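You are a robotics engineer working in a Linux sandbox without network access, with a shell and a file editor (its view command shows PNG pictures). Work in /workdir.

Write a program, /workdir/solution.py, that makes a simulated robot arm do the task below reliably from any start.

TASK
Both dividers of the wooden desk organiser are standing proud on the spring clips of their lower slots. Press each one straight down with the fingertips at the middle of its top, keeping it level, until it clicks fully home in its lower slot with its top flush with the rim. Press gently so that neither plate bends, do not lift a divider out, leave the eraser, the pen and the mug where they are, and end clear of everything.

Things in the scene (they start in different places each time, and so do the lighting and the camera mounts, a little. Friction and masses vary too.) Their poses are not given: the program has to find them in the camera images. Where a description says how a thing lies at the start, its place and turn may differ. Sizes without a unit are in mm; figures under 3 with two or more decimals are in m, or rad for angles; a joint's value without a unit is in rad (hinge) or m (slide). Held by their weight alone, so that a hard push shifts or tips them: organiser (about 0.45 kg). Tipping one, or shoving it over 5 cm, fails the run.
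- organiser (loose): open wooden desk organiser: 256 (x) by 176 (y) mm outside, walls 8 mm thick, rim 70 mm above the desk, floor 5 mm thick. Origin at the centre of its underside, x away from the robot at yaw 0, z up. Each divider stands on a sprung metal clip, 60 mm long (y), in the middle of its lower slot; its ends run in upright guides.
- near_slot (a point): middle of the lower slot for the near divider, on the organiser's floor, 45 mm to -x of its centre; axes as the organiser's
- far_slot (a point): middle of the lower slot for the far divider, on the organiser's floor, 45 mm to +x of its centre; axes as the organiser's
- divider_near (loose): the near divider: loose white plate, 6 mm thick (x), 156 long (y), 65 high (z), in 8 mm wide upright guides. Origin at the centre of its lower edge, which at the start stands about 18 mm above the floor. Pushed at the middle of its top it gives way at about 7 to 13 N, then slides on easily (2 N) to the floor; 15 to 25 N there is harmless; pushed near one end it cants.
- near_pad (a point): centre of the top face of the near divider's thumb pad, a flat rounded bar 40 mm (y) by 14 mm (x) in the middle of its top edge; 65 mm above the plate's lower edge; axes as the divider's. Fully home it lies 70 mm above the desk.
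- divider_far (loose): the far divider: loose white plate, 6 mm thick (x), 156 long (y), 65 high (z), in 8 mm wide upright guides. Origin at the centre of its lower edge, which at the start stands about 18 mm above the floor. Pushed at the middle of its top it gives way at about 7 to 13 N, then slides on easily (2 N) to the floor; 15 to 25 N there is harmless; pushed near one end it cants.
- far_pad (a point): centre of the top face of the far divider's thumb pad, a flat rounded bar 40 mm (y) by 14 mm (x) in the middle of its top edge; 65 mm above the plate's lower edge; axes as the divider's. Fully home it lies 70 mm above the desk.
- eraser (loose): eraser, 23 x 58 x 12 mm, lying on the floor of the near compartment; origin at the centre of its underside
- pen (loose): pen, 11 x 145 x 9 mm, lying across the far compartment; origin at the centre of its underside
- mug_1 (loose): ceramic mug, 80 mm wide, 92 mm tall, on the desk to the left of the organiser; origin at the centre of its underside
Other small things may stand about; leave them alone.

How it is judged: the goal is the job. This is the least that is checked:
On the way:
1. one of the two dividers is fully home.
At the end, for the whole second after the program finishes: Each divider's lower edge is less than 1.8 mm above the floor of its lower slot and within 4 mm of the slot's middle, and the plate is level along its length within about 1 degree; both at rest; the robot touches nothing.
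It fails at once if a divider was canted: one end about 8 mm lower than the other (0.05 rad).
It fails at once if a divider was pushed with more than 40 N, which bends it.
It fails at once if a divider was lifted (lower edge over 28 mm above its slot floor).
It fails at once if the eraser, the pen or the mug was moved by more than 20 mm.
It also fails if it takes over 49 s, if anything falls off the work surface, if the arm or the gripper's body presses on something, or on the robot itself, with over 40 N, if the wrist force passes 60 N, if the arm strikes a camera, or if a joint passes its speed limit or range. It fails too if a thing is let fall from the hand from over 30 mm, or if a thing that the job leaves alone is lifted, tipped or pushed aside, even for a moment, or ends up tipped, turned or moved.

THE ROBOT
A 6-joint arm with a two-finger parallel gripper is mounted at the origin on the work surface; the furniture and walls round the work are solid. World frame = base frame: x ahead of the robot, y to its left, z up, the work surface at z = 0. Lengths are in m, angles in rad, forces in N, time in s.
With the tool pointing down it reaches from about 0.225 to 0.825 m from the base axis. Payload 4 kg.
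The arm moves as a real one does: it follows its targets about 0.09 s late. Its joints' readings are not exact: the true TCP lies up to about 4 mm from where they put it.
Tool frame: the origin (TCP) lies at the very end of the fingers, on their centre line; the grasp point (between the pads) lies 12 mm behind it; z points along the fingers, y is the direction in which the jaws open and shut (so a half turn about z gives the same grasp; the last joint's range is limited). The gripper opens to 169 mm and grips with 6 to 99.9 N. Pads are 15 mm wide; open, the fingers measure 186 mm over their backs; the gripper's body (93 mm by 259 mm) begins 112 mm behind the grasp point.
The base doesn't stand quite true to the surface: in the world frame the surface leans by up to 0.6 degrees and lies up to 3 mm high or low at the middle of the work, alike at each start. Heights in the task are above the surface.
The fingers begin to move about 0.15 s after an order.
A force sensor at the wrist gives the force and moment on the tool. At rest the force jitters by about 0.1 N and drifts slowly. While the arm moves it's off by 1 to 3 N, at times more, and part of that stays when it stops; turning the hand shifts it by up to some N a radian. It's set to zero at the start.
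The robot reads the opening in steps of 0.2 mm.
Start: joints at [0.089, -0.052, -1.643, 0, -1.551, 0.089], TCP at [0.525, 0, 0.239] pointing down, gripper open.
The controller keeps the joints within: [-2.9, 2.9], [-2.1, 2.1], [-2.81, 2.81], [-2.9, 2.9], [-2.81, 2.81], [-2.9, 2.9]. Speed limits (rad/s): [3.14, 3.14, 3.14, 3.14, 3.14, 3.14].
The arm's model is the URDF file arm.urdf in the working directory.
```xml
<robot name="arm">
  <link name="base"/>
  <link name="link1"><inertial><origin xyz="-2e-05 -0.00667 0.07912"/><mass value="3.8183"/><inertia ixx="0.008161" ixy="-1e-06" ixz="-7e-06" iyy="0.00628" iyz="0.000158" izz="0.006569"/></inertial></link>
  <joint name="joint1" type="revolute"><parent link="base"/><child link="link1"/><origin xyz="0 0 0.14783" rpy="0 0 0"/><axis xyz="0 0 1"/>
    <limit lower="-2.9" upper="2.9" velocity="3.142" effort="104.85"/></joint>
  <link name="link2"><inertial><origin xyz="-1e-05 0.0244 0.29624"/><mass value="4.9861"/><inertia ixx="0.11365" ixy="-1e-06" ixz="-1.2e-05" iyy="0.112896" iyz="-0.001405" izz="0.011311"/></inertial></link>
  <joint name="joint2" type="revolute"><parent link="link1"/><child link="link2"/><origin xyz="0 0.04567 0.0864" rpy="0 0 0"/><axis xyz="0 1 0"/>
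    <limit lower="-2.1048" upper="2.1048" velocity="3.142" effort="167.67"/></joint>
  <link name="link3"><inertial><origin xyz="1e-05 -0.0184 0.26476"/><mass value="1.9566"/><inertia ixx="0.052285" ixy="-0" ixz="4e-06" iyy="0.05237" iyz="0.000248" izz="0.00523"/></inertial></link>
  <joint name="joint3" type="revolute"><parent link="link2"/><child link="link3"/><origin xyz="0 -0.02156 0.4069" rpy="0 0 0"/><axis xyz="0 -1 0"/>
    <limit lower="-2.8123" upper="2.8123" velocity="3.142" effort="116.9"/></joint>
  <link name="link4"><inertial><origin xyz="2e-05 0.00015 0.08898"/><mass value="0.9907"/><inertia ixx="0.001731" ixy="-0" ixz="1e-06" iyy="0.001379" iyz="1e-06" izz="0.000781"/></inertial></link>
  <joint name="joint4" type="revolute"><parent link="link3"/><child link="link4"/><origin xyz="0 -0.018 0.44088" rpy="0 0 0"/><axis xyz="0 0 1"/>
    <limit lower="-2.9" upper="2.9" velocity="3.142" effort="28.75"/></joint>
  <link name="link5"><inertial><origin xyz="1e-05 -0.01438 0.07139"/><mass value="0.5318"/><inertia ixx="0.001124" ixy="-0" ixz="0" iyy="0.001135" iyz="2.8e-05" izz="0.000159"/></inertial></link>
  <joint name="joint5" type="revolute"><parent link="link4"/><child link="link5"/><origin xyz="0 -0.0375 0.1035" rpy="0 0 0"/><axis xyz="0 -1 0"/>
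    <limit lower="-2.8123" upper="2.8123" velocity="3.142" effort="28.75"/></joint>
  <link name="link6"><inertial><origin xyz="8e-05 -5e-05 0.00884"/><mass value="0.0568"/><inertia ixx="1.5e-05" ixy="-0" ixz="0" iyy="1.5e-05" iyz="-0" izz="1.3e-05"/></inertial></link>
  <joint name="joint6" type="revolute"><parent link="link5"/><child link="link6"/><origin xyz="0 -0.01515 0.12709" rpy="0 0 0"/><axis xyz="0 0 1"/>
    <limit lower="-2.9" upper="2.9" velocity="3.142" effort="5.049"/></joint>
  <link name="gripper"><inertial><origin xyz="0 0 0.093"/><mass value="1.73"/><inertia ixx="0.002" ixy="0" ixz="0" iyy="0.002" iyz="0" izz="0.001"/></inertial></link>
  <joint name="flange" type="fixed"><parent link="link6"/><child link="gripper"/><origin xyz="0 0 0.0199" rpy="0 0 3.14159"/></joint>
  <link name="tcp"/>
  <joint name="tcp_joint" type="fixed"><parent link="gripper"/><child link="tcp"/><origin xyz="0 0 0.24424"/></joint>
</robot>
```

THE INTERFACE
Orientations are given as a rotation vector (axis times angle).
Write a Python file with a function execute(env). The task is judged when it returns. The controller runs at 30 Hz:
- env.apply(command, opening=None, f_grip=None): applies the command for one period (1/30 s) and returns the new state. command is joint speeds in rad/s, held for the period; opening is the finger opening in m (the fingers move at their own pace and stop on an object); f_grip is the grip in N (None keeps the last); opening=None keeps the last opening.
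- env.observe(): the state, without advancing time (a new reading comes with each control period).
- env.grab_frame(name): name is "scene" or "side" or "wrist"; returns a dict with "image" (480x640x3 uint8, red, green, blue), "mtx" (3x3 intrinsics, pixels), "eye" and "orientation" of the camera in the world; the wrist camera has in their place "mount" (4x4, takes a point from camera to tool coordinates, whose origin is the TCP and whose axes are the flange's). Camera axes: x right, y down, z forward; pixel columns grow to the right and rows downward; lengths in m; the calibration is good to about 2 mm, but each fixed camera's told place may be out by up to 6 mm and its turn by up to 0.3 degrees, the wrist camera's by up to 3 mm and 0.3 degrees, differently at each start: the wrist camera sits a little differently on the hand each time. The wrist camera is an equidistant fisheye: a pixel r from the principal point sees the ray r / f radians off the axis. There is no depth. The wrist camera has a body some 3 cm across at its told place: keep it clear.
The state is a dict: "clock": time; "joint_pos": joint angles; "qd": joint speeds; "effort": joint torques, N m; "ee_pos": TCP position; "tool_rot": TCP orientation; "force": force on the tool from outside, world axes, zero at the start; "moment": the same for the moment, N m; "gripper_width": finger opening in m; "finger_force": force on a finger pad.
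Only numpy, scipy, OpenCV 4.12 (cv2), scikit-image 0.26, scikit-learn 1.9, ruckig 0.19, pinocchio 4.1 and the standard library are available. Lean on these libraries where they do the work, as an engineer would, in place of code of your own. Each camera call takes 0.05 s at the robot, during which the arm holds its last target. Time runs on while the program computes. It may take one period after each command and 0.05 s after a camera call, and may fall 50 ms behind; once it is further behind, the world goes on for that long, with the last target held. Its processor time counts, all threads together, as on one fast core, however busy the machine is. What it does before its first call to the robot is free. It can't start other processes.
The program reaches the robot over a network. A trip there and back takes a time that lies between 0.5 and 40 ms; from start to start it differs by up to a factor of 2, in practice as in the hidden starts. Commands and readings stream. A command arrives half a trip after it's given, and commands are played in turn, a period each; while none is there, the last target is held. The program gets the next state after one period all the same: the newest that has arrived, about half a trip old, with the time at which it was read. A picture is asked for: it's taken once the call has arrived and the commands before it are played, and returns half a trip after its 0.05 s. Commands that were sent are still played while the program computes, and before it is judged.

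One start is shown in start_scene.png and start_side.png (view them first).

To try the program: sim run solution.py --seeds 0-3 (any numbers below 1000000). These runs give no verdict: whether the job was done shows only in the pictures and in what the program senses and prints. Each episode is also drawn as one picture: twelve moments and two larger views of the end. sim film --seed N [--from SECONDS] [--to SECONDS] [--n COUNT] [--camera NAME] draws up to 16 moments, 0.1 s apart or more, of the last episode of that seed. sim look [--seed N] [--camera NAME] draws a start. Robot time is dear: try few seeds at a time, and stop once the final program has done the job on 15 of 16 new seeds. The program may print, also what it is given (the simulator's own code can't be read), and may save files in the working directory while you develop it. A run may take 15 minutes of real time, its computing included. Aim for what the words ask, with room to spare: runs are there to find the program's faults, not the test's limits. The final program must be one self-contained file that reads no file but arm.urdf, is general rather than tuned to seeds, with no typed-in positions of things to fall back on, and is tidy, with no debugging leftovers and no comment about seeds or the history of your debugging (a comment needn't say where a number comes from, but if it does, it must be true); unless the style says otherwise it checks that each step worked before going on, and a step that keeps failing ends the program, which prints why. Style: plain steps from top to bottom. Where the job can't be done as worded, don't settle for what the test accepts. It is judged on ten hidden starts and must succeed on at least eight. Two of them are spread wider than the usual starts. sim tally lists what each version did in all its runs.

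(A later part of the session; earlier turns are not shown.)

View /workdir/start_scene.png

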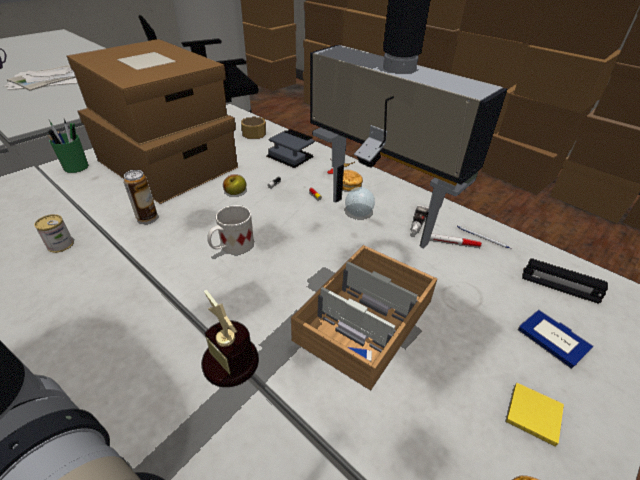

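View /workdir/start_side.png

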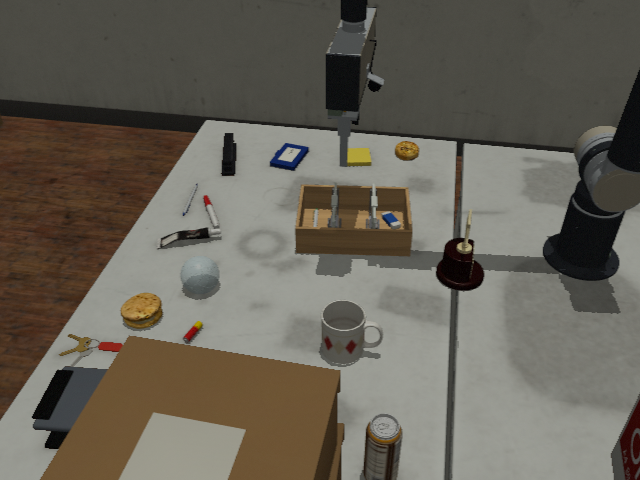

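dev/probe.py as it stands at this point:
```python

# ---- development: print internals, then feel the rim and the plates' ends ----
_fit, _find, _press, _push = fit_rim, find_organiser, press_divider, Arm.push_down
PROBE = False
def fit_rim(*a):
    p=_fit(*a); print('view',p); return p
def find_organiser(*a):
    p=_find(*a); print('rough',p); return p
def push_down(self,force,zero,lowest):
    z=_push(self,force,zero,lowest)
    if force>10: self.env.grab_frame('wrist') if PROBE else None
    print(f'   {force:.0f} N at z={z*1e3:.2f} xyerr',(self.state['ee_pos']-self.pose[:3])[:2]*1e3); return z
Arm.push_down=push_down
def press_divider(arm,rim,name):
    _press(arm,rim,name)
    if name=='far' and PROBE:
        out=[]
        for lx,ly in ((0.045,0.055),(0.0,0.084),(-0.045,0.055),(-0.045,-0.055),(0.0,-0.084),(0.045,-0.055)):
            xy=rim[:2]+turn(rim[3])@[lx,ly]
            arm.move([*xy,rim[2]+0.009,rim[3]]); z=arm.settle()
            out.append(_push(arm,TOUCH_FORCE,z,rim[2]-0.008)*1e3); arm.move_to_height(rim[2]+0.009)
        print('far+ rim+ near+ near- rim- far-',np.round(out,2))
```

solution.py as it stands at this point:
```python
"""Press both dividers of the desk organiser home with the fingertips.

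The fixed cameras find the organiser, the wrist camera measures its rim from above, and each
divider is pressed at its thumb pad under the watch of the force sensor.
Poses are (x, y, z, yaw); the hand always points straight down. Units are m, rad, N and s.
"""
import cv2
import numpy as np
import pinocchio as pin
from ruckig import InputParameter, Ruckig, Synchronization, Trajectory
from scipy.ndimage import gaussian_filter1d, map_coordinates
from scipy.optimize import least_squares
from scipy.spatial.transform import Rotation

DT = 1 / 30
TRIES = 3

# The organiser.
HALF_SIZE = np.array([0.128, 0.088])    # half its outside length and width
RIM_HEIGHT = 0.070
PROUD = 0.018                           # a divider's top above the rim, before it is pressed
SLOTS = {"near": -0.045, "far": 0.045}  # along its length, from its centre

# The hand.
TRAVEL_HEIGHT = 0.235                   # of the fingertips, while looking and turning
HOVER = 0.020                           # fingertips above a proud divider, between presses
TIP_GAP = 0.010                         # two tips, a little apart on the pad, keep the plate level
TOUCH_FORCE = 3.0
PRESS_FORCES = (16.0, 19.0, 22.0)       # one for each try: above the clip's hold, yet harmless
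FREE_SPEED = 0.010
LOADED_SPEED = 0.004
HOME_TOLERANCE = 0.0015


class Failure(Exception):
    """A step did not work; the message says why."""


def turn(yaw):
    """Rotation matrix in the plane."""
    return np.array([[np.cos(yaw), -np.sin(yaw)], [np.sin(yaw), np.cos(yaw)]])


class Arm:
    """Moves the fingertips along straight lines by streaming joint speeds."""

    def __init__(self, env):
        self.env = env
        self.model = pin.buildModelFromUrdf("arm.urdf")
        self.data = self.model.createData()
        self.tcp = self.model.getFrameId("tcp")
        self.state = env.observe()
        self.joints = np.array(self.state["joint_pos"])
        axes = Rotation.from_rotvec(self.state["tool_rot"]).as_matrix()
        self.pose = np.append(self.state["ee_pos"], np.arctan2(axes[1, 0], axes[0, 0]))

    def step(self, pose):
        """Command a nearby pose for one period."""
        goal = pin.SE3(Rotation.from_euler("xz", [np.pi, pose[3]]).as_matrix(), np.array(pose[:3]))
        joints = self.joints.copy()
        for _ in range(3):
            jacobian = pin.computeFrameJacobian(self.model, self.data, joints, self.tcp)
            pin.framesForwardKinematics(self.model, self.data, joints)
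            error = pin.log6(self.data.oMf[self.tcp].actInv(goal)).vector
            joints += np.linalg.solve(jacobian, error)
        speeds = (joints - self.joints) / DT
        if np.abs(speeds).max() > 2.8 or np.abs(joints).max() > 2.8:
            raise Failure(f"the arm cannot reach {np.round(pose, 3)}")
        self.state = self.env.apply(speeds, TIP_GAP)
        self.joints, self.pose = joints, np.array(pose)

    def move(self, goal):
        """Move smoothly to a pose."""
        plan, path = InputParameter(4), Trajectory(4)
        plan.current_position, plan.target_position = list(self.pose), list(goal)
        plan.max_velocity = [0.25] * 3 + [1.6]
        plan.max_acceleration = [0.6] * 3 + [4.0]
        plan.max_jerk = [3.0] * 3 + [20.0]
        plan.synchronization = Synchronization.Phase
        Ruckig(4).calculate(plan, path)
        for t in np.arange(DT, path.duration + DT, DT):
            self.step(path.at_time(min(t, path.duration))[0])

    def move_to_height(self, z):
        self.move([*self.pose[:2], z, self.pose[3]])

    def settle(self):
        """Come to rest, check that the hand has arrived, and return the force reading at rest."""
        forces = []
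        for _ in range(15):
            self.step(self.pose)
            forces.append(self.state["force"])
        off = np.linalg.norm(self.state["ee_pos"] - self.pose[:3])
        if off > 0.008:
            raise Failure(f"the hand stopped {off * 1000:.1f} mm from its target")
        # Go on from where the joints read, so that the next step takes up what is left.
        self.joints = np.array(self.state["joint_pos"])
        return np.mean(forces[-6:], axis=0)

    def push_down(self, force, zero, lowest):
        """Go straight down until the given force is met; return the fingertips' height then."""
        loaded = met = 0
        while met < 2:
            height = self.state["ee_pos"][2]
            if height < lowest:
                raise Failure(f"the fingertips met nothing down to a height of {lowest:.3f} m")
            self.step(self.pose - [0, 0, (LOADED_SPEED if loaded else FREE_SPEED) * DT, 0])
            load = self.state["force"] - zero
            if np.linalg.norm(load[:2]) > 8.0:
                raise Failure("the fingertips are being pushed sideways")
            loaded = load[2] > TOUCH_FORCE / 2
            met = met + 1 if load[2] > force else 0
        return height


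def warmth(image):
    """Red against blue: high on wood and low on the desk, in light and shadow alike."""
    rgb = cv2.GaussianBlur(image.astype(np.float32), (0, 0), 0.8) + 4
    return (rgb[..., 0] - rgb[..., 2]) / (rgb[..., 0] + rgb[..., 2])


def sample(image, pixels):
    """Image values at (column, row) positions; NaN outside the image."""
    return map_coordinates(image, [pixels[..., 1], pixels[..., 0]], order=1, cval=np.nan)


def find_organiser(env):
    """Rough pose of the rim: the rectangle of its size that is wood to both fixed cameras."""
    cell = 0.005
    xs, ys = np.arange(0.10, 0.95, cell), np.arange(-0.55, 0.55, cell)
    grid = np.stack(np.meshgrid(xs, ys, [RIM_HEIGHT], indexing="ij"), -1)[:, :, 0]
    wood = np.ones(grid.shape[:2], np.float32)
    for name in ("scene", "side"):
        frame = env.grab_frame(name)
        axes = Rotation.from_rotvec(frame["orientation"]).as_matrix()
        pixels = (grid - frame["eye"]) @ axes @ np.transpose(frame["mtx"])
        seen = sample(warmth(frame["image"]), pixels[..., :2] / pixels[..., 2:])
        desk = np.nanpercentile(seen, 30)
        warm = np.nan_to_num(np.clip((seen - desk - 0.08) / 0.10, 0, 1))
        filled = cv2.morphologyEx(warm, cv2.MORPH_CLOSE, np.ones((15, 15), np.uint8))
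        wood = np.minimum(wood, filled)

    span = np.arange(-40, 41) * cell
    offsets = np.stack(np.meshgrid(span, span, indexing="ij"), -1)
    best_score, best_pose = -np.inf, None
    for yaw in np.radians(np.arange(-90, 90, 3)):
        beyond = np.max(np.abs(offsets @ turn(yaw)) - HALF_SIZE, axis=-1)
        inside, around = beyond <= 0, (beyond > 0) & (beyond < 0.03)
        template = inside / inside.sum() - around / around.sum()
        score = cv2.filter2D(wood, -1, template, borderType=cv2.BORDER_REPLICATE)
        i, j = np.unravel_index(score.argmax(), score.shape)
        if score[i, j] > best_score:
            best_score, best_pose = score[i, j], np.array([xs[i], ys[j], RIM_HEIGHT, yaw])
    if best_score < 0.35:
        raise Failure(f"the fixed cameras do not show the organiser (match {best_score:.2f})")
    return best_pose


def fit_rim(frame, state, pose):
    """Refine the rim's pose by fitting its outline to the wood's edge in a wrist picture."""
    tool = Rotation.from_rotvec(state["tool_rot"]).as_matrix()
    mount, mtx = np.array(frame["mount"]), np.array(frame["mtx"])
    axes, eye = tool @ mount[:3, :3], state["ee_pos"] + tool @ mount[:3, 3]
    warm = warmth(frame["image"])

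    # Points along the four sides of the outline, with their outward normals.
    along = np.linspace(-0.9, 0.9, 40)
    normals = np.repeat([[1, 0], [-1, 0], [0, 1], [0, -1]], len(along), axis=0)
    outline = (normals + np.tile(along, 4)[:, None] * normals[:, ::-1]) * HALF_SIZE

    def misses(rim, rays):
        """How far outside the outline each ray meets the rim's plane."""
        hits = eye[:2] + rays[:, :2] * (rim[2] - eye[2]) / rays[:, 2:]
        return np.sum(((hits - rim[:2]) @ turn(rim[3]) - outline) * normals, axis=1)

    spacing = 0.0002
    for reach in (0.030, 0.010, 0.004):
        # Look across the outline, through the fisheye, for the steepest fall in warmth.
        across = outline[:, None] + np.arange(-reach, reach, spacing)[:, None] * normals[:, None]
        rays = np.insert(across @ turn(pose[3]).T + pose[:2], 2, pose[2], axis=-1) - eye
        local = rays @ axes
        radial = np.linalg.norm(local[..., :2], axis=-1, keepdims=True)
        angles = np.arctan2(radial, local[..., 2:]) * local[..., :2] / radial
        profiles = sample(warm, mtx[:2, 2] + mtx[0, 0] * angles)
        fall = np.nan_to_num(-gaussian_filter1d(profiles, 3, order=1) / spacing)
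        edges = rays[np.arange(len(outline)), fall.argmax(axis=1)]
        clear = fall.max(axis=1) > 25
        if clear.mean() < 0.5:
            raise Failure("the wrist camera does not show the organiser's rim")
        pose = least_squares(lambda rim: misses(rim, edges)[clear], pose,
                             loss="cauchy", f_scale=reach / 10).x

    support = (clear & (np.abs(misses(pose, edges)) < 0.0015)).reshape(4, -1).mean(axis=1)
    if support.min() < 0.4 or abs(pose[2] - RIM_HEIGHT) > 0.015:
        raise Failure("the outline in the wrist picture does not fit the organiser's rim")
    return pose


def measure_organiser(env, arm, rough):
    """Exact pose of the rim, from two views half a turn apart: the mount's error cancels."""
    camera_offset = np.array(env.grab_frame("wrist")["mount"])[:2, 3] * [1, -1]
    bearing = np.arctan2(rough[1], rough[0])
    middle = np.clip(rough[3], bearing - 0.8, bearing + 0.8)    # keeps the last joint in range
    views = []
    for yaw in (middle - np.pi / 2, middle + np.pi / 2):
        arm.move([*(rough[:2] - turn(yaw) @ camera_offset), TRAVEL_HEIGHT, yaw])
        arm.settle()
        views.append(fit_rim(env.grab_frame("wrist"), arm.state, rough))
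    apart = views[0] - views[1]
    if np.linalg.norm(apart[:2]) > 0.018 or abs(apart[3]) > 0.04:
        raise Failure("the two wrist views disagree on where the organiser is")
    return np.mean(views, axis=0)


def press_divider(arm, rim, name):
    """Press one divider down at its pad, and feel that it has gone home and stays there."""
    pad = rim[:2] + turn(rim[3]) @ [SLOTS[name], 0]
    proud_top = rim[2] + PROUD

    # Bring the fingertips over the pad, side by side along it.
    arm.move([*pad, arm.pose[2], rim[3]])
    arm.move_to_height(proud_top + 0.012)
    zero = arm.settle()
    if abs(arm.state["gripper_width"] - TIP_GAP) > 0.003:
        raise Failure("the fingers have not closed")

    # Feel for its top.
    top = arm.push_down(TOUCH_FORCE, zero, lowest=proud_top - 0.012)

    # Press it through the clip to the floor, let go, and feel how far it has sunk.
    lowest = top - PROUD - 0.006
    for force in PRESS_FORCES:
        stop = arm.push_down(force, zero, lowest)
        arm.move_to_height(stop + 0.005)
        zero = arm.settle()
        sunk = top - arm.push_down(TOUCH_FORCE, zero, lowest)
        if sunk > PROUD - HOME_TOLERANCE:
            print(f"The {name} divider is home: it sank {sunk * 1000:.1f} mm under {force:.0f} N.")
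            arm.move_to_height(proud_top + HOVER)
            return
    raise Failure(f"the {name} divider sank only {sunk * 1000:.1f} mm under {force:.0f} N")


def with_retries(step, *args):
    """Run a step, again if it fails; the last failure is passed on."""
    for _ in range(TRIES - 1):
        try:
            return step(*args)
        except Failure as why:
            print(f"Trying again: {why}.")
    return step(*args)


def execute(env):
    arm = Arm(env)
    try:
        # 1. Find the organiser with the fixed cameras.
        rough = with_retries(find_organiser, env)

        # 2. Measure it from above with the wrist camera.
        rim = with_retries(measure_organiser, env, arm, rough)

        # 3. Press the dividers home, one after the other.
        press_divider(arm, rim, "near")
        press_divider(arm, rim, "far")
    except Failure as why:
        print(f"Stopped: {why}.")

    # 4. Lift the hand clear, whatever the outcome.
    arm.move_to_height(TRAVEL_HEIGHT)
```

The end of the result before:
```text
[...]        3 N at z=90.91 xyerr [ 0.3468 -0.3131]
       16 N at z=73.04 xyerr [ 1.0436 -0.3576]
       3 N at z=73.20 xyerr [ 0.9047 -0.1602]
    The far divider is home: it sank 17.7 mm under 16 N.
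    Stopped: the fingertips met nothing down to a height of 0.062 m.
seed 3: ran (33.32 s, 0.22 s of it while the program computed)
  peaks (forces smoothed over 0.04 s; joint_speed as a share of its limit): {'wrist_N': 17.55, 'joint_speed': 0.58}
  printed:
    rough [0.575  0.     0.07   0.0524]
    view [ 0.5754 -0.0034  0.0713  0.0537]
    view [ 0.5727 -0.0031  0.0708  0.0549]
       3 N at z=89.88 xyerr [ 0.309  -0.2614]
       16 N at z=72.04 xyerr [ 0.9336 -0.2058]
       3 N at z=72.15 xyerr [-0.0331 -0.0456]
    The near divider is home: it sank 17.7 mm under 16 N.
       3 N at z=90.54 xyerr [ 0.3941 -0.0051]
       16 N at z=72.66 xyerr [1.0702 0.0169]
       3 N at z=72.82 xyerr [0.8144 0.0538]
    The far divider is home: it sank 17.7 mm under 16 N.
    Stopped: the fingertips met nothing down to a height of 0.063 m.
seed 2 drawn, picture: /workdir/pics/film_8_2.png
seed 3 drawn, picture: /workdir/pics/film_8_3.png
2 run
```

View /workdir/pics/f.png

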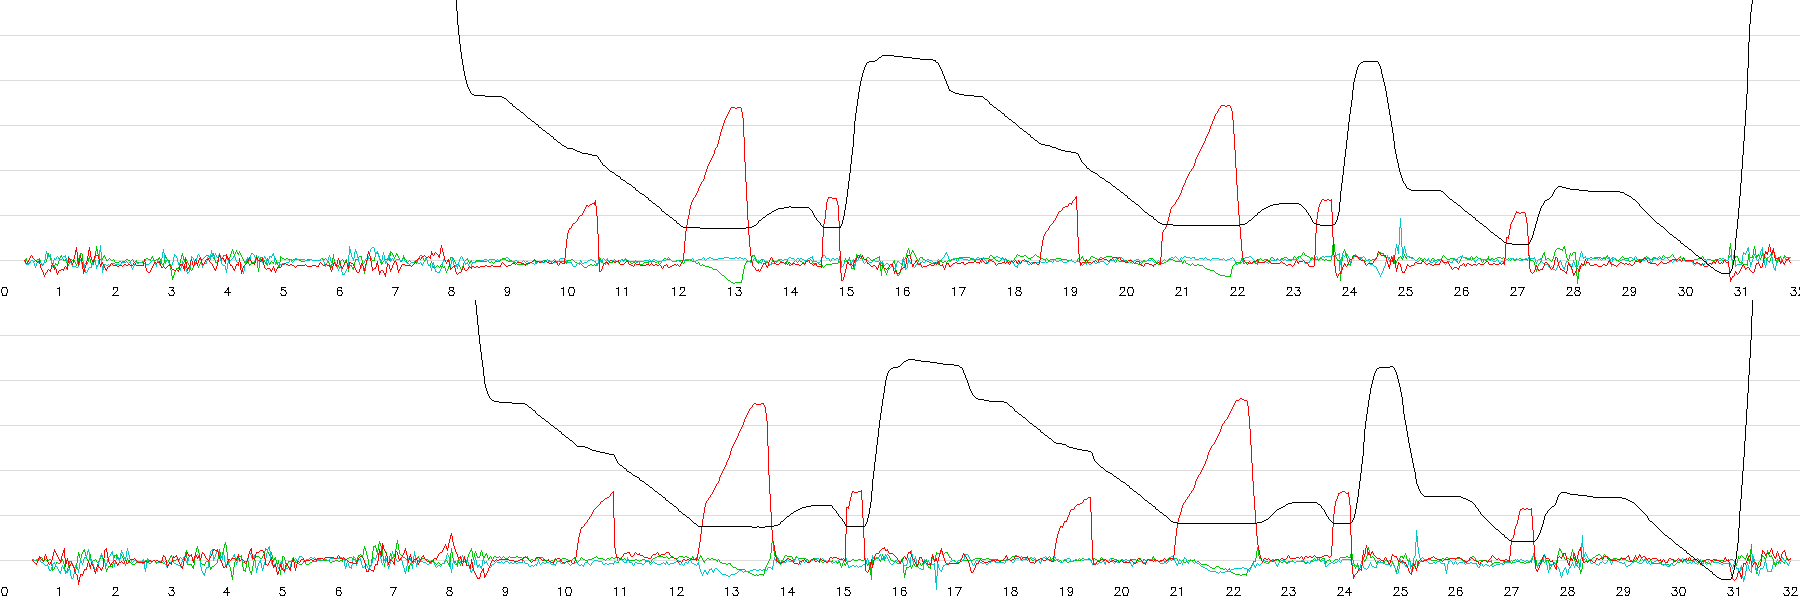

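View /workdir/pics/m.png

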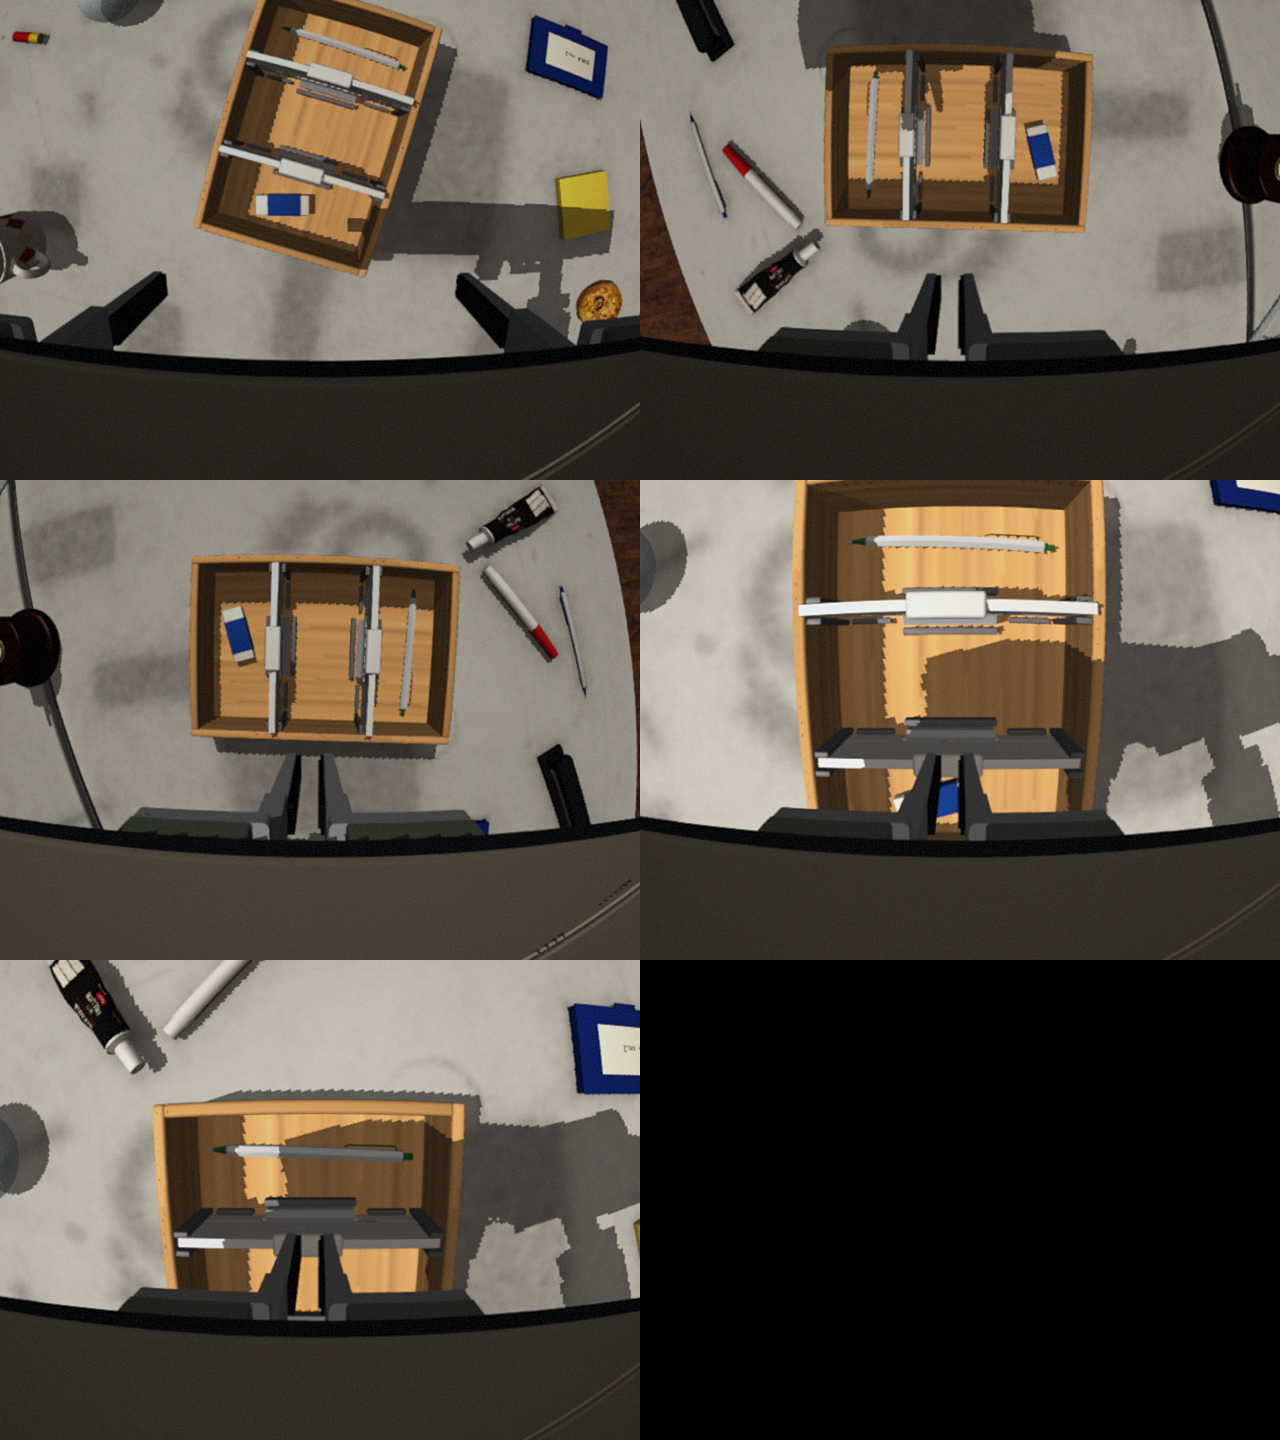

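```bash
cd /workdir; python - <<'E'
s=open('solution.py').read()
a=s.index("        loaded = met = 0"); b=s.index("def warmth")
s=s[:a]+'''        loads = [np.zeros(3)] * 3
        while self.state["ee_pos"][2] > lowest:
            height = self.state["ee_pos"][2]
            speed = LOADED_SPEED if loads[-1][2] > TOUCH_FORCE / 2 else FREE_SPEED
            self.step(self.pose - [0, 0, speed * DT, 0])
            loads = loads[1:] + [self.state["force"] - zero]
            load = np.median(loads, axis=0)     # ignores lone spikes
            if np.linalg.norm(load[:2]) > SIDE_FORCE_LIMIT:
                raise Failure("the fingertips are being pushed sideways")
            if load[2] > force:
                return height
        raise Failure(f"the fingertips met nothing down to a height of {lowest:.3f} m")


'''+s[b:]
a=s.index("def press_divider"); b=s.index("def with_retries")
s=s[:a]+'''def touch_pad(arm, rim, name):
    """Set the fingertips lightly on a divider's pad; return its height and the force's zero."""
    pad = rim[:2] + turn(rim[3]) @ [SLOTS[name], 0]
    expected = rim[2] + PROUD
    arm.move([*pad, arm.pose[2], rim[3]])
    arm.move_to_height(expected + HOVER)
    zero = arm.settle()
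    if abs(arm.state["gripper_width"] - TIP_GAP) > 0.003:
        raise Failure("the fingers have not closed")
    top = arm.push_down(TOUCH_FORCE, zero, lowest=expected - HEIGHT_TOLERANCE)
    if top > expected + HEIGHT_TOLERANCE:
        raise Failure(f"the fingertips met something above the {name} divider")
    return top, zero


def press_home(arm, top, zero, name):
    """Press a divider through its clip to the floor, let go, and feel how far it has sunk."""
    lowest = top - PROUD - HEIGHT_TOLERANCE
    for force in PRESS_FORCES:
        stop = arm.push_down(force, zero, lowest)
        arm.move_to_height(stop + 0.005)
        zero = arm.settle()
        sunk = top - arm.push_down(TOUCH_FORCE, zero, lowest)
        if sunk > PROUD - HOME_TOLERANCE:
            print(f"The {name} divider is home: it sank {sunk * 1000:.1f} mm under {force:.0f} N.")
            return
    raise Failure(f"the {name} divider sank only {sunk * 1000:.1f} mm under {force:.0f} N")


'''+s[b:]
s=s.replace('''        # 3. Press the dividers home, one after the other.
        press_divider(arm, rim, "near")
        press_divider(arm, rim, "far")
''','''        # 3. For each divider: touch its pad, press it home, and lift off.
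        for name in SLOTS:
            top, zero = with_retries(touch_pad, arm, rim, name)
            press_home(arm, top, zero, name)
            arm.move_to_height(top + HOVER)
''')
s=s.replace("HOVER = 0.020                           # fingertips above a proud divider, between presses","HOVER = 0.015                           # fingertips above a proud divider, before and after a press")
s=s.replace('''FREE_SPEED = 0.010
LOADED_SPEED = 0.004
HOME_TOLERANCE = 0.0015
''','''SIDE_FORCE_LIMIT = 8.0
FREE_SPEED = 0.010
LOADED_SPEED = 0.004
HEIGHT_TOLERANCE = 0.009                # between where a pad is expected and where it is felt
HOME_TOLERANCE = 0.0012                 # on how far a divider sinks
''')
open('solution.py','w').write(s)
E
cat > dev/probe.py <<'E'

# ---- development: feel the rim and the plates' ends ----
_measure, _press = measure_organiser, press_home
_rim=[]
def measure_organiser(*a):
    p=_measure(*a); print('rim',p); _rim.append(p); return p
def press_home(arm,top,zero,name):
    _press(arm,top,zero,name); rim=_rim[-1]; print('   pad now at', arm.state['ee_pos'][2]*1e3)
    if name=='far':
        out=[]; arm.move_to_height(rim[2]+0.009)
        for lx,ly in ((0.045,0.05),(0.0,0.075),(-0.045,0.05),(-0.045,-0.05),(0.0,-0.075),(0.045,-0.05)):
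            xy=rim[:2]+turn(rim[3])@[lx,ly]
            arm.move([*xy,rim[2]+0.009,rim[3]]); z=arm.settle()
            out.append(arm.push_down(TOUCH_FORCE,z,rim[2]-0.008)*1e3); arm.move_to_height(rim[2]+0.009)
        print('far+ rim+ near+ near- rim- far-',np.round(out,2))
E
cat solution.py dev/probe.py dev/wrap.py > dev/try.py; sim run dev/try.py --seeds 4-5
```

```text
seed 4: ran (42.89 s, 0.23 s of it while the program computed)
  peaks (forces smoothed over 0.04 s; joint_speed as a share of its limit): {'wrist_N': 17.29, 'joint_speed': 0.56}
  printed:
    rim [ 0.5569 -0.0679  0.0676 -0.293 ]
    The near divider is home: it sank 17.7 mm under 16 N.
       pad now at 72.1879137891676
    The far divider is home: it sank 17.8 mm under 16 N.
       pad now at 72.92166055057538
    far+ rim+ near+ near- rim- far- [68.83 72.39 68.12 68.26 72.74 69.  ]
seed 5: ran (43.14 s, 0.16 s of it while the program computed)
  peaks (forces smoothed over 0.04 s; joint_speed as a share of its limit): {'wrist_N': 17.95, 'joint_speed': 0.62}
  printed:
    rim [ 0.4617  0.0585  0.0674 -0.1565]
    The near divider is home: it sank 17.6 mm under 16 N.
       pad now at 71.08105614750038
    The far divider is home: it sank 17.7 mm under 16 N.
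       pad now at 71.78899367777467
    far+ rim+ near+ near- rim- far- [67.72 71.26 67.04 67.16 71.6  67.87]
seed 4 drawn, picture: /workdir/pics/film_10_4.png
seed 5 drawn, picture: /workdir/pics/film_10_5.png
2 run
```

```bash
cd /workdir; python - <<'E'
s=open('solution.py').read()
s=s.replace("HOVER = 0.015 ","HOVER = 0.017 ").replace("HEIGHT_TOLERANCE = 0.009","HEIGHT_TOLERANCE = 0.011")
s=s.replace('''        if np.abs(speeds).max() > 2.8 or np.abs(joints).max() > 2.8:
''','''        if (np.any(np.abs(speeds) > 0.9 * self.model.velocityLimit)
                or np.any(np.abs(joints) > self.model.upperPositionLimit - 0.05)):
''')
open('solution.py','w').write(s)
E
cat > dev/t6.py <<'E'
import sys,glob,pickle; sys.path.insert(0,'.')
import numpy as np
src=open('solution.py').read().replace("    if best_score < 0.35:","    print('  score %.2f'%best_score,end='')\n    if best_score < 0.35:")
exec(src)
np.set_printoptions(precision=4,suppress=True)
rng=np.random.default_rng(0)
class E:
    def __init__(s,F,g=lambda x:x): s.F={n:dict(f,image=g(f['image'])) for n,f,_ in F[:2]}
    def grab_frame(s,n): return s.F[n]
tints=[lambda x:x, lambda x:(x*0.45).astype(np.uint8), lambda x:np.clip(x*np.array([1.15,1,.8]),0,255).astype(np.uint8), lambda x:np.clip(x*np.array([.85,1,1.15])*1.4+20,0,255).astype(np.uint8)]
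for p in sorted(glob.glob('data/run*')):
    S,C,F=pickle.load(open(p,'rb'))
    W=[(f,s) for n,f,s in F if n=='wrist' and s['ee_pos'][2]>0.18 and s['clock']>1.5][:2]
    if not W: continue
    R=[find_organiser(E(F,g)) for g in tints]; print(R[0],'spread',np.ptp(R,axis=0))
    for f,s in W:
        ref=fit_rim(f,s,R[0]); bad=0; worst=0
        for k in range(24):
            g=ref.copy(); g[2]=0.07; g[:2]+=rng.uniform(-.02,.02,2); g[3]+=rng.uniform(-.1,.1)
            try: worst=max(worst,np.linalg.norm((fit_rim(dict(f,image=tints[k%4](f['image'])),s,g)-ref)[:2]))
            except Failure: bad+=1
        print('     rough err',(R[0]-ref)[[0,1,3]],'fails',bad,'worst mm %.2f'%(worst*1e3))
# reach
class Fake:
    def observe(s): return dict(joint_pos=np.array([0.0873,-0.05,-1.6453,0.0036,-1.5492,0.0888]),ee_pos=np.array([0.5247,0.0006,0.2359]),tool_rot=np.array([-3.1383,0.0024,0.0051]))
    def apply(s,v,o): s.v=max(getattr(s,'v',0),np.abs(v).max())
for x in (0.36,0.5,0.7):
  for y in (-0.28,0,0.28):
    for yaw in (-0.9,0,0.9):
        e=Fake();a=Arm(e);b=np.arctan2(y,x);m=np.clip(yaw,b-.8,b+.8)
        try:
            for w in (m-np.pi/2,m+np.pi/2): a.move([*(np.array([x,y])-turn(w)@[.074,-.005]),.235,w])
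            for o in (-.045,.045): a.move([*(np.array([x,y])+turn(yaw)@[o,0]),a.pose[2],yaw]);a.move_to_height(.07);a.move_to_height(.1)
            a.move_to_height(.235); print(f'{e.v:.1f}',end=' ')
        except Failure as w: print('\n',x,y,yaw,w)
E
python dev/t6.py
```

```text
  score 0.85  score 0.85  score 0.85  score 0.78[ 0.6     0.      0.07   -0.3665] spread [0.005 0.    0.    0.   ]
     rough err [-0.0115  0.0126 -0.027 ] fails 0 worst mm 0.01
     rough err [-0.0089  0.015  -0.0267] fails 0 worst mm 0.02
  score 0.90  score 0.90  score 0.89  score 0.80[0.575  0.     0.07   0.0524] spread [0. 0. 0. 0.]
     rough err [-0.0004  0.0034 -0.0014] fails 0 worst mm 0.03
     rough err [-0.0004  0.0034 -0.0013] fails 0 worst mm 0.04
  score 0.82  score 0.82  score 0.82  score 0.82[ 0.625   0.015   0.07   -0.2618] spread [0. 0. 0. 0.]
     rough err [0.0009 0.0144 0.0295] fails 0 worst mm 0.01
     rough err [0.0009 0.0144 0.0295] fails 0 worst mm 0.02
  score 0.63  score 0.62  score 0.61  score 0.60[0.475  0.2    0.07   0.3142] spread [0. 0. 0. 0.]
     rough err [-0.0024 -0.0009  0.0009] fails 0 worst mm 0.02
     rough err [0.0032 0.0031 0.0016] fails 0 worst mm 0.02
  score 0.90  score 0.90  score 0.89  score 0.80[0.575  0.     0.07   0.0524] spread [0. 0. 0. 0.]
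     rough err [-0.0004  0.0034 -0.0014] fails 0 worst mm 0.03
     rough err [ 0.0023  0.0031 -0.0025] fails 0 worst mm 0.05
  score 0.82  score 0.82  score 0.82  score 0.82[ 0.625   0.015   0.07   -0.2618] spread [0. 0. 0. 0.]
     rough err [0.0009 0.0144 0.0295] fails 0 worst mm 0.01
     rough err [0.0009 0.0183 0.0297] fails 0 worst mm 0.04
  score 0.80  score 0.80  score 0.81  score 0.79[ 0.555  -0.06    0.07   -0.3142] spread [0.     0.005  0.     0.0524]
     rough err [-0.0028  0.009  -0.0209] fails 0 worst mm 0.04
     rough err [-0.0009  0.0067 -0.0214] fails 0 worst mm 0.12
  score 0.94  score 0.94  score 0.95  score 0.94[ 0.46    0.065   0.07   -0.1571] spread [0.    0.005 0.    0.   ]
     rough err [-0.0012  0.009  -0.0014] fails 0 worst mm 0.03
     rough err [-0.0023  0.0039  0.0002] fails 0 worst mm 0.06
1.8 1.8 1.8 1.9 1.9 1.8 1.8 1.8 1.8 1.8 1.7 1.7 1.8 1.8 1.7 1.8 1.8 1.7 1.7 1.7 1.7 1.7 1.7 1.7 1.8 1.7 1.7
```

```bash
cd /workdir; cat > dev/t7.py <<'E'
import glob,pickle
src=open('solution.py').read().replace("    best_score, best_pose = -np.inf, None","    best_score, best_pose = -np.inf, None; SC=[]").replace("        i, j = np.unravel","        SC.append(score)\n        i, j = np.unravel").replace("    if best_score < 0.35:","    far=np.linalg.norm(grid[...,:2]-best_pose[:2],axis=-1)>0.15; print('best %.2f rival %.2f'%(best_score,np.max(SC,0)[far].max()))\n    if best_score < 0.35:")
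exec(src)
class E:
    def __init__(s,F): s.F={n:f for n,f,_ in F[:2]}
    def grab_frame(s,n): return s.F[n]
for p in sorted(glob.glob('data/run*')): find_organiser(E(pickle.load(open(p,'rb'))[2]))
E
python dev/t7.py; sim run solution.py --seeds 100-103
```

```text
best 0.85 rival 0.24
best 0.90 rival 0.23
best 0.82 rival 0.26
best 0.63 rival 0.24
best 0.90 rival 0.24
best 0.82 rival 0.26
best 0.80 rival 0.23
best 0.94 rival 0.24
seed 100: ran (27.52 s, 0.25 s of it while the program computed)
  peaks (forces smoothed over 0.04 s; joint_speed as a share of its limit): {'wrist_N': 17.79, 'joint_speed': 0.56}
  printed:
    The near divider is home: it sank 17.8 mm under 16 N.
    The far divider is home: it sank 17.8 mm under 16 N.
seed 101: ran (27.56 s, 0.26 s of it while the program computed)
  peaks (forces smoothed over 0.04 s; joint_speed as a share of its limit): {'wrist_N': 17.74, 'joint_speed': 0.62}
  printed:
    The near divider is home: it sank 17.7 mm under 16 N.
    The far divider is home: it sank 17.8 mm under 16 N.
seed 102: ran (26.86 s, 0.28 s of it while the program computed)
  peaks (forces smoothed over 0.04 s; joint_speed as a share of its limit): {'wrist_N': 18.06, 'joint_speed': 0.58}
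  printed:
    The near divider is home: it sank 17.7 mm under 16 N.
    The far divider is home: it sank 17.7 mm under 16 N.
seed 103: ran (26.84 s, 0.28 s of it while the program computed)
  peaks (forces smoothed over 0.04 s; joint_speed as a share of its limit): {'wrist_N': 18.03, 'joint_speed': 0.56}
  printed:
    The near divider is home: it sank 17.7 mm under 16 N.
    The far divider is home: it sank 17.7 mm under 16 N.
seed 100 drawn, picture: /workdir/pics/film_14_100.png
seed 101 drawn, picture: /workdir/pics/film_14_101.png
seed 102 drawn, picture: /workdir/pics/film_14_102.png
seed 103 drawn, picture: /workdir/pics/film_14_103.png
4 run
```

View /workdir/pics/film_14_101.png

```bash
cd /workdir; cat solution.py
```

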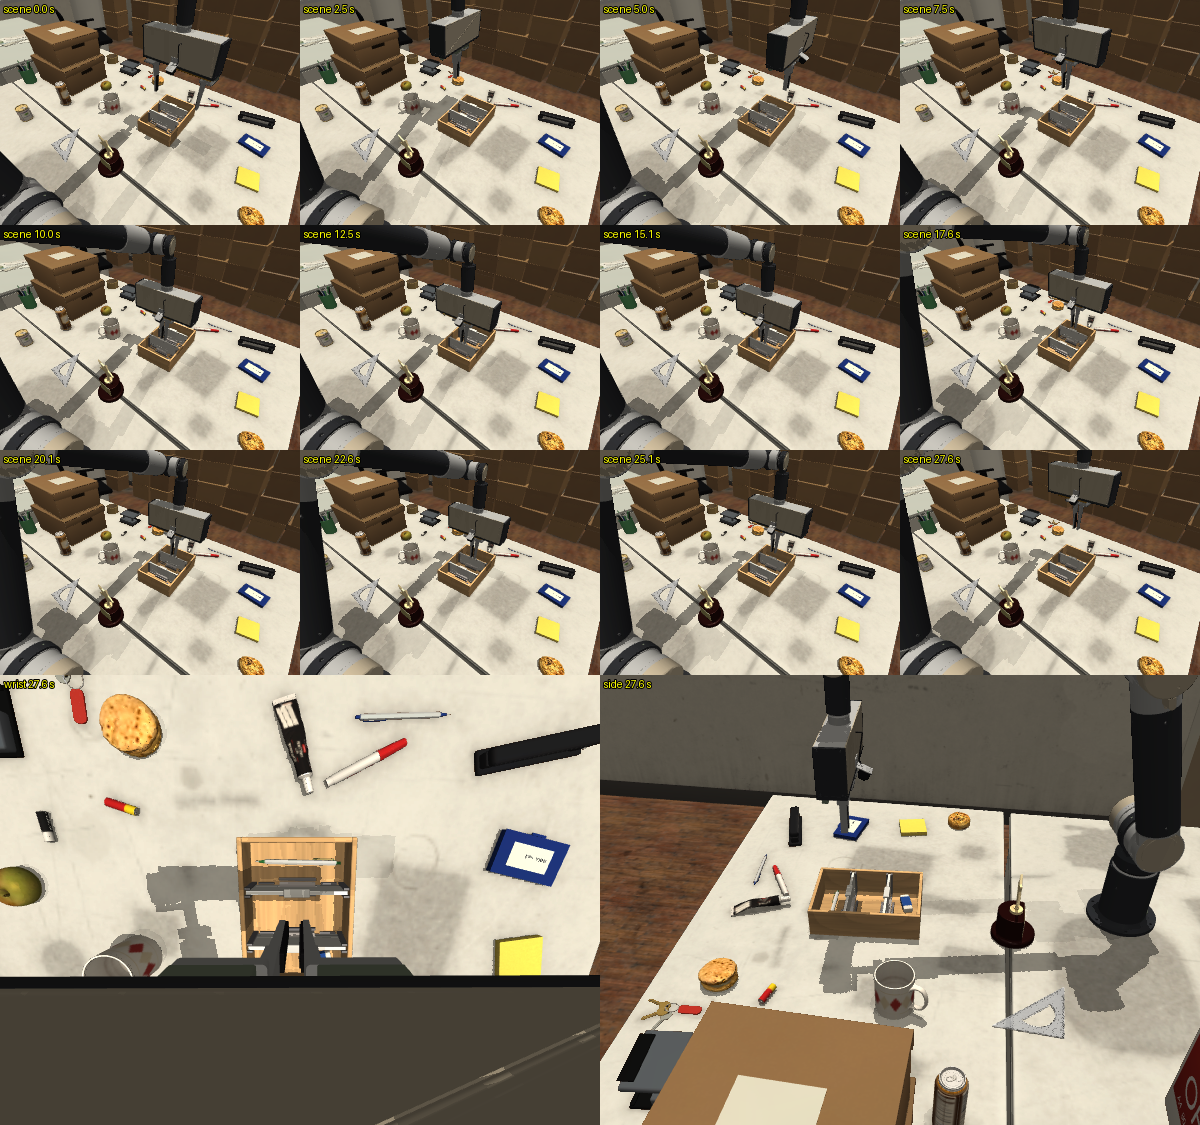

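```text
"""Press both dividers of the desk organiser home with the fingertips.

The fixed cameras find the organiser, the wrist camera measures its rim from above, and each
divider is pressed at its thumb pad under the watch of the force sensor.
Poses are (x, y, z, yaw); the hand always points straight down. Units are m, rad, N and s.
"""
import cv2
import numpy as np
import pinocchio as pin
from ruckig import InputParameter, Ruckig, Synchronization, Trajectory
from scipy.ndimage import gaussian_filter1d, map_coordinates
from scipy.optimize import least_squares
from scipy.spatial.transform import Rotation

DT = 1 / 30
TRIES = 3

# The organiser.
HALF_SIZE = np.array([0.128, 0.088])    # half its outside length and width
RIM_HEIGHT = 0.070
PROUD = 0.018                           # a divider's top above the rim, before it is pressed
SLOTS = {"near": -0.045, "far": 0.045}  # along its length, from its centre

# The hand.
TRAVEL_HEIGHT = 0.235                   # of the fingertips, while looking and turning
HOVER = 0.017                           # fingertips above a proud divider, before and after a press
TIP_GAP = 0.010                         # two tips, a little apart on the pad, keep the plate level
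TOUCH_FORCE = 3.0
PRESS_FORCES = (16.0, 19.0, 22.0)       # one for each try: above the clip's hold, yet harmless
SIDE_FORCE_LIMIT = 8.0
FREE_SPEED = 0.010
LOADED_SPEED = 0.004
HEIGHT_TOLERANCE = 0.011                # between where a pad is expected and where it is felt
HOME_TOLERANCE = 0.0012                 # on how far a divider sinks


class Failure(Exception):
    """A step did not work; the message says why."""


def turn(yaw):
    """Rotation matrix in the plane."""
    return np.array([[np.cos(yaw), -np.sin(yaw)], [np.sin(yaw), np.cos(yaw)]])


class Arm:
    """Moves the fingertips along straight lines by streaming joint speeds."""

    def __init__(self, env):
        self.env = env
        self.model = pin.buildModelFromUrdf("arm.urdf")
        self.data = self.model.createData()
        self.tcp = self.model.getFrameId("tcp")
        self.state = env.observe()
        self.joints = np.array(self.state["joint_pos"])
        axes = Rotation.from_rotvec(self.state["tool_rot"]).as_matrix()
        self.pose = np.append(self.state["ee_pos"], np.arctan2(axes[1, 0], axes[0, 0]))

    def step(self, pose):
        """Command a nearby pose for one period."""
        goal = pin.SE3(Rotation.from_euler("xz", [np.pi, pose[3]]).as_matrix(), np.array(pose[:3]))
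        joints = self.joints.copy()
        for _ in range(3):
            jacobian = pin.computeFrameJacobian(self.model, self.data, joints, self.tcp)
            pin.framesForwardKinematics(self.model, self.data, joints)
            error = pin.log6(self.data.oMf[self.tcp].actInv(goal)).vector
            joints += np.linalg.solve(jacobian, error)
        speeds = (joints - self.joints) / DT
        if (np.any(np.abs(speeds) > 0.9 * self.model.velocityLimit)
                or np.any(np.abs(joints) > self.model.upperPositionLimit - 0.05)):
            raise Failure(f"the arm cannot reach {np.round(pose, 3)}")
        self.state = self.env.apply(speeds, TIP_GAP)
        self.joints, self.pose = joints, np.array(pose)

    def move(self, goal):
        """Move smoothly to a pose."""
        plan, path = InputParameter(4), Trajectory(4)
        plan.current_position, plan.target_position = list(self.pose), list(goal)
        plan.max_velocity = [0.25] * 3 + [1.6]
        plan.max_acceleration = [0.6] * 3 + [4.0]
        plan.max_jerk = [3.0] * 3 + [20.0]
        plan.synchronization = Synchronization.Phase
        Ruckig(4).calculate(plan, path)
        for t in np.arange(DT, path.duration + DT, DT):
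            self.step(path.at_time(min(t, path.duration))[0])

    def move_to_height(self, z):
        self.move([*self.pose[:2], z, self.pose[3]])

    def settle(self):
        """Come to rest, check that the hand has arrived, and return the force reading at rest."""
        forces = []
        for _ in range(15):
            self.step(self.pose)
            forces.append(self.state["force"])
        off = np.linalg.norm(self.state["ee_pos"] - self.pose[:3])
        if off > 0.008:
            raise Failure(f"the hand stopped {off * 1000:.1f} mm from its target")
        # Go on from where the joints read, so that the next step takes up what is left.
        self.joints = np.array(self.state["joint_pos"])
        return np.mean(forces[-6:], axis=0)

    def push_down(self, force, zero, lowest):
        """Go straight down until the given force is met; return the fingertips' height then."""
        loads = [np.zeros(3)] * 3
        while self.state["ee_pos"][2] > lowest:
            height = self.state["ee_pos"][2]
            speed = LOADED_SPEED if loads[-1][2] > TOUCH_FORCE / 2 else FREE_SPEED
            self.step(self.pose - [0, 0, speed * DT, 0])
            loads = loads[1:] + [self.state["force"] - zero]
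            load = np.median(loads, axis=0)     # ignores lone spikes
            if np.linalg.norm(load[:2]) > SIDE_FORCE_LIMIT:
                raise Failure("the fingertips are being pushed sideways")
            if load[2] > force:
                return height
        raise Failure(f"the fingertips met nothing down to a height of {lowest:.3f} m")


def warmth(image):
    """Red against blue: high on wood and low on the desk, in light and shadow alike."""
    rgb = cv2.GaussianBlur(image.astype(np.float32), (0, 0), 0.8) + 4
    return (rgb[..., 0] - rgb[..., 2]) / (rgb[..., 0] + rgb[..., 2])


def sample(image, pixels):
    """Image values at (column, row) positions; NaN outside the image."""
    return map_coordinates(image, [pixels[..., 1], pixels[..., 0]], order=1, cval=np.nan)


def find_organiser(env):
    """Rough pose of the rim: the rectangle of its size that is wood to both fixed cameras."""
    cell = 0.005
    xs, ys = np.arange(0.10, 0.95, cell), np.arange(-0.55, 0.55, cell)
    grid = np.stack(np.meshgrid(xs, ys, [RIM_HEIGHT], indexing="ij"), -1)[:, :, 0]
    wood = np.ones(grid.shape[:2], np.float32)
    for name in ("scene", "side"):
        frame = env.grab_frame(name)
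        axes = Rotation.from_rotvec(frame["orientation"]).as_matrix()
        pixels = (grid - frame["eye"]) @ axes @ np.transpose(frame["mtx"])
        seen = sample(warmth(frame["image"]), pixels[..., :2] / pixels[..., 2:])
        desk = np.nanpercentile(seen, 30)
        warm = np.nan_to_num(np.clip((seen - desk - 0.08) / 0.10, 0, 1))
        filled = cv2.morphologyEx(warm, cv2.MORPH_CLOSE, np.ones((15, 15), np.uint8))
        wood = np.minimum(wood, filled)

    span = np.arange(-40, 41) * cell
    offsets = np.stack(np.meshgrid(span, span, indexing="ij"), -1)
    best_score, best_pose = -np.inf, None
    for yaw in np.radians(np.arange(-90, 90, 3)):
        beyond = np.max(np.abs(offsets @ turn(yaw)) - HALF_SIZE, axis=-1)
        inside, around = beyond <= 0, (beyond > 0) & (beyond < 0.03)
        template = inside / inside.sum() - around / around.sum()
        score = cv2.filter2D(wood, -1, template, borderType=cv2.BORDER_REPLICATE)
        i, j = np.unravel_index(score.argmax(), score.shape)
        if score[i, j] > best_score:
            best_score, best_pose = score[i, j], np.array([xs[i], ys[j], RIM_HEIGHT, yaw])
    if best_score < 0.35:
        raise Failure(f"the fixed cameras do not show the organiser (match {best_score:.2f})")
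    return best_pose


def fit_rim(frame, state, pose):
    """Refine the rim's pose by fitting its outline to the wood's edge in a wrist picture."""
    tool = Rotation.from_rotvec(state["tool_rot"]).as_matrix()
    mount, mtx = np.array(frame["mount"]), np.array(frame["mtx"])
    axes, eye = tool @ mount[:3, :3], state["ee_pos"] + tool @ mount[:3, 3]
    warm = warmth(frame["image"])

    # Points along the four sides of the outline, with their outward normals.
    along = np.linspace(-0.9, 0.9, 40)
    normals = np.repeat([[1, 0], [-1, 0], [0, 1], [0, -1]], len(along), axis=0)
    outline = (normals + np.tile(along, 4)[:, None] * normals[:, ::-1]) * HALF_SIZE

    def misses(rim, rays):
        """How far outside the outline each ray meets the rim's plane."""
        hits = eye[:2] + rays[:, :2] * (rim[2] - eye[2]) / rays[:, 2:]
        return np.sum(((hits - rim[:2]) @ turn(rim[3]) - outline) * normals, axis=1)

    spacing = 0.0002
    for reach in (0.030, 0.010, 0.004):
        # Look across the outline, through the fisheye, for the steepest fall in warmth.
        across = outline[:, None] + np.arange(-reach, reach, spacing)[:, None] * normals[:, None]
        rays = np.insert(across @ turn(pose[3]).T + pose[:2], 2, pose[2], axis=-1) - eye
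        local = rays @ axes
        radial = np.linalg.norm(local[..., :2], axis=-1, keepdims=True)
        angles = np.arctan2(radial, local[..., 2:]) * local[..., :2] / radial
        profiles = sample(warm, mtx[:2, 2] + mtx[0, 0] * angles)
        fall = np.nan_to_num(-gaussian_filter1d(profiles, 3, order=1) / spacing)
        edges = rays[np.arange(len(outline)), fall.argmax(axis=1)]
        clear = fall.max(axis=1) > 25
        if clear.mean() < 0.5:
            raise Failure("the wrist camera does not show the organiser's rim")
        pose = least_squares(lambda rim: misses(rim, edges)[clear], pose,
                             loss="cauchy", f_scale=reach / 10).x

    support = (clear & (np.abs(misses(pose, edges)) < 0.0015)).reshape(4, -1).mean(axis=1)
    if support.min() < 0.4 or abs(pose[2] - RIM_HEIGHT) > 0.015:
        raise Failure("the outline in the wrist picture does not fit the organiser's rim")
    return pose


def measure_organiser(env, arm, rough):
    """Exact pose of the rim, from two views half a turn apart: the mount's error cancels."""
    camera_offset = np.array(env.grab_frame("wrist")["mount"])[:2, 3] * [1, -1]
    bearing = np.arctan2(rough[1], rough[0])
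    middle = np.clip(rough[3], bearing - 0.8, bearing + 0.8)    # keeps the last joint in range
    views = []
    for yaw in (middle - np.pi / 2, middle + np.pi / 2):
        arm.move([*(rough[:2] - turn(yaw) @ camera_offset), TRAVEL_HEIGHT, yaw])
        arm.settle()
        views.append(fit_rim(env.grab_frame("wrist"), arm.state, rough))
    apart = views[0] - views[1]
    if np.linalg.norm(apart[:2]) > 0.018 or abs(apart[3]) > 0.04:
        raise Failure("the two wrist views disagree on where the organiser is")
    return np.mean(views, axis=0)


def touch_pad(arm, rim, name):
    """Set the fingertips lightly on a divider's pad; return its height and the force's zero."""
    pad = rim[:2] + turn(rim[3]) @ [SLOTS[name], 0]
    expected = rim[2] + PROUD
    arm.move([*pad, arm.pose[2], rim[3]])
    arm.move_to_height(expected + HOVER)
    zero = arm.settle()
    if abs(arm.state["gripper_width"] - TIP_GAP) > 0.003:
        raise Failure("the fingers have not closed")
    top = arm.push_down(TOUCH_FORCE, zero, lowest=expected - HEIGHT_TOLERANCE)
    if top > expected + HEIGHT_TOLERANCE:
        raise Failure(f"the fingertips met something above the {name} divider")
    return top, zero


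def press_home(arm, top, zero, name):
    """Press a divider through its clip to the floor, let go, and feel how far it has sunk."""
    lowest = top - PROUD - HEIGHT_TOLERANCE
    for force in PRESS_FORCES:
        stop = arm.push_down(force, zero, lowest)
        arm.move_to_height(stop + 0.005)
        zero = arm.settle()
        sunk = top - arm.push_down(TOUCH_FORCE, zero, lowest)
        if sunk > PROUD - HOME_TOLERANCE:
            print(f"The {name} divider is home: it sank {sunk * 1000:.1f} mm under {force:.0f} N.")
            return
    raise Failure(f"the {name} divider sank only {sunk * 1000:.1f} mm under {force:.0f} N")


def with_retries(step, *args):
    """Run a step, again if it fails; the last failure is passed on."""
    for _ in range(TRIES - 1):
        try:
            return step(*args)
        except Failure as why:
            print(f"Trying again: {why}.")
    return step(*args)


def execute(env):
    arm = Arm(env)
    try:
        # 1. Find the organiser with the fixed cameras.
        rough = with_retries(find_organiser, env)

        # 2. Measure it from above with the wrist camera.
        rim = with_retries(measure_organiser, env, arm, rough)

        # 3. For each divider: touch its pad, press it home, and lift off.
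        for name in SLOTS:
            top, zero = with_retries(touch_pad, arm, rim, name)
            press_home(arm, top, zero, name)
            arm.move_to_height(top + HOVER)
    except Failure as why:
        print(f"Stopped: {why}.")

    # 4. Lift the hand clear, whatever the outcome.
    arm.move_to_height(TRAVEL_HEIGHT)
```

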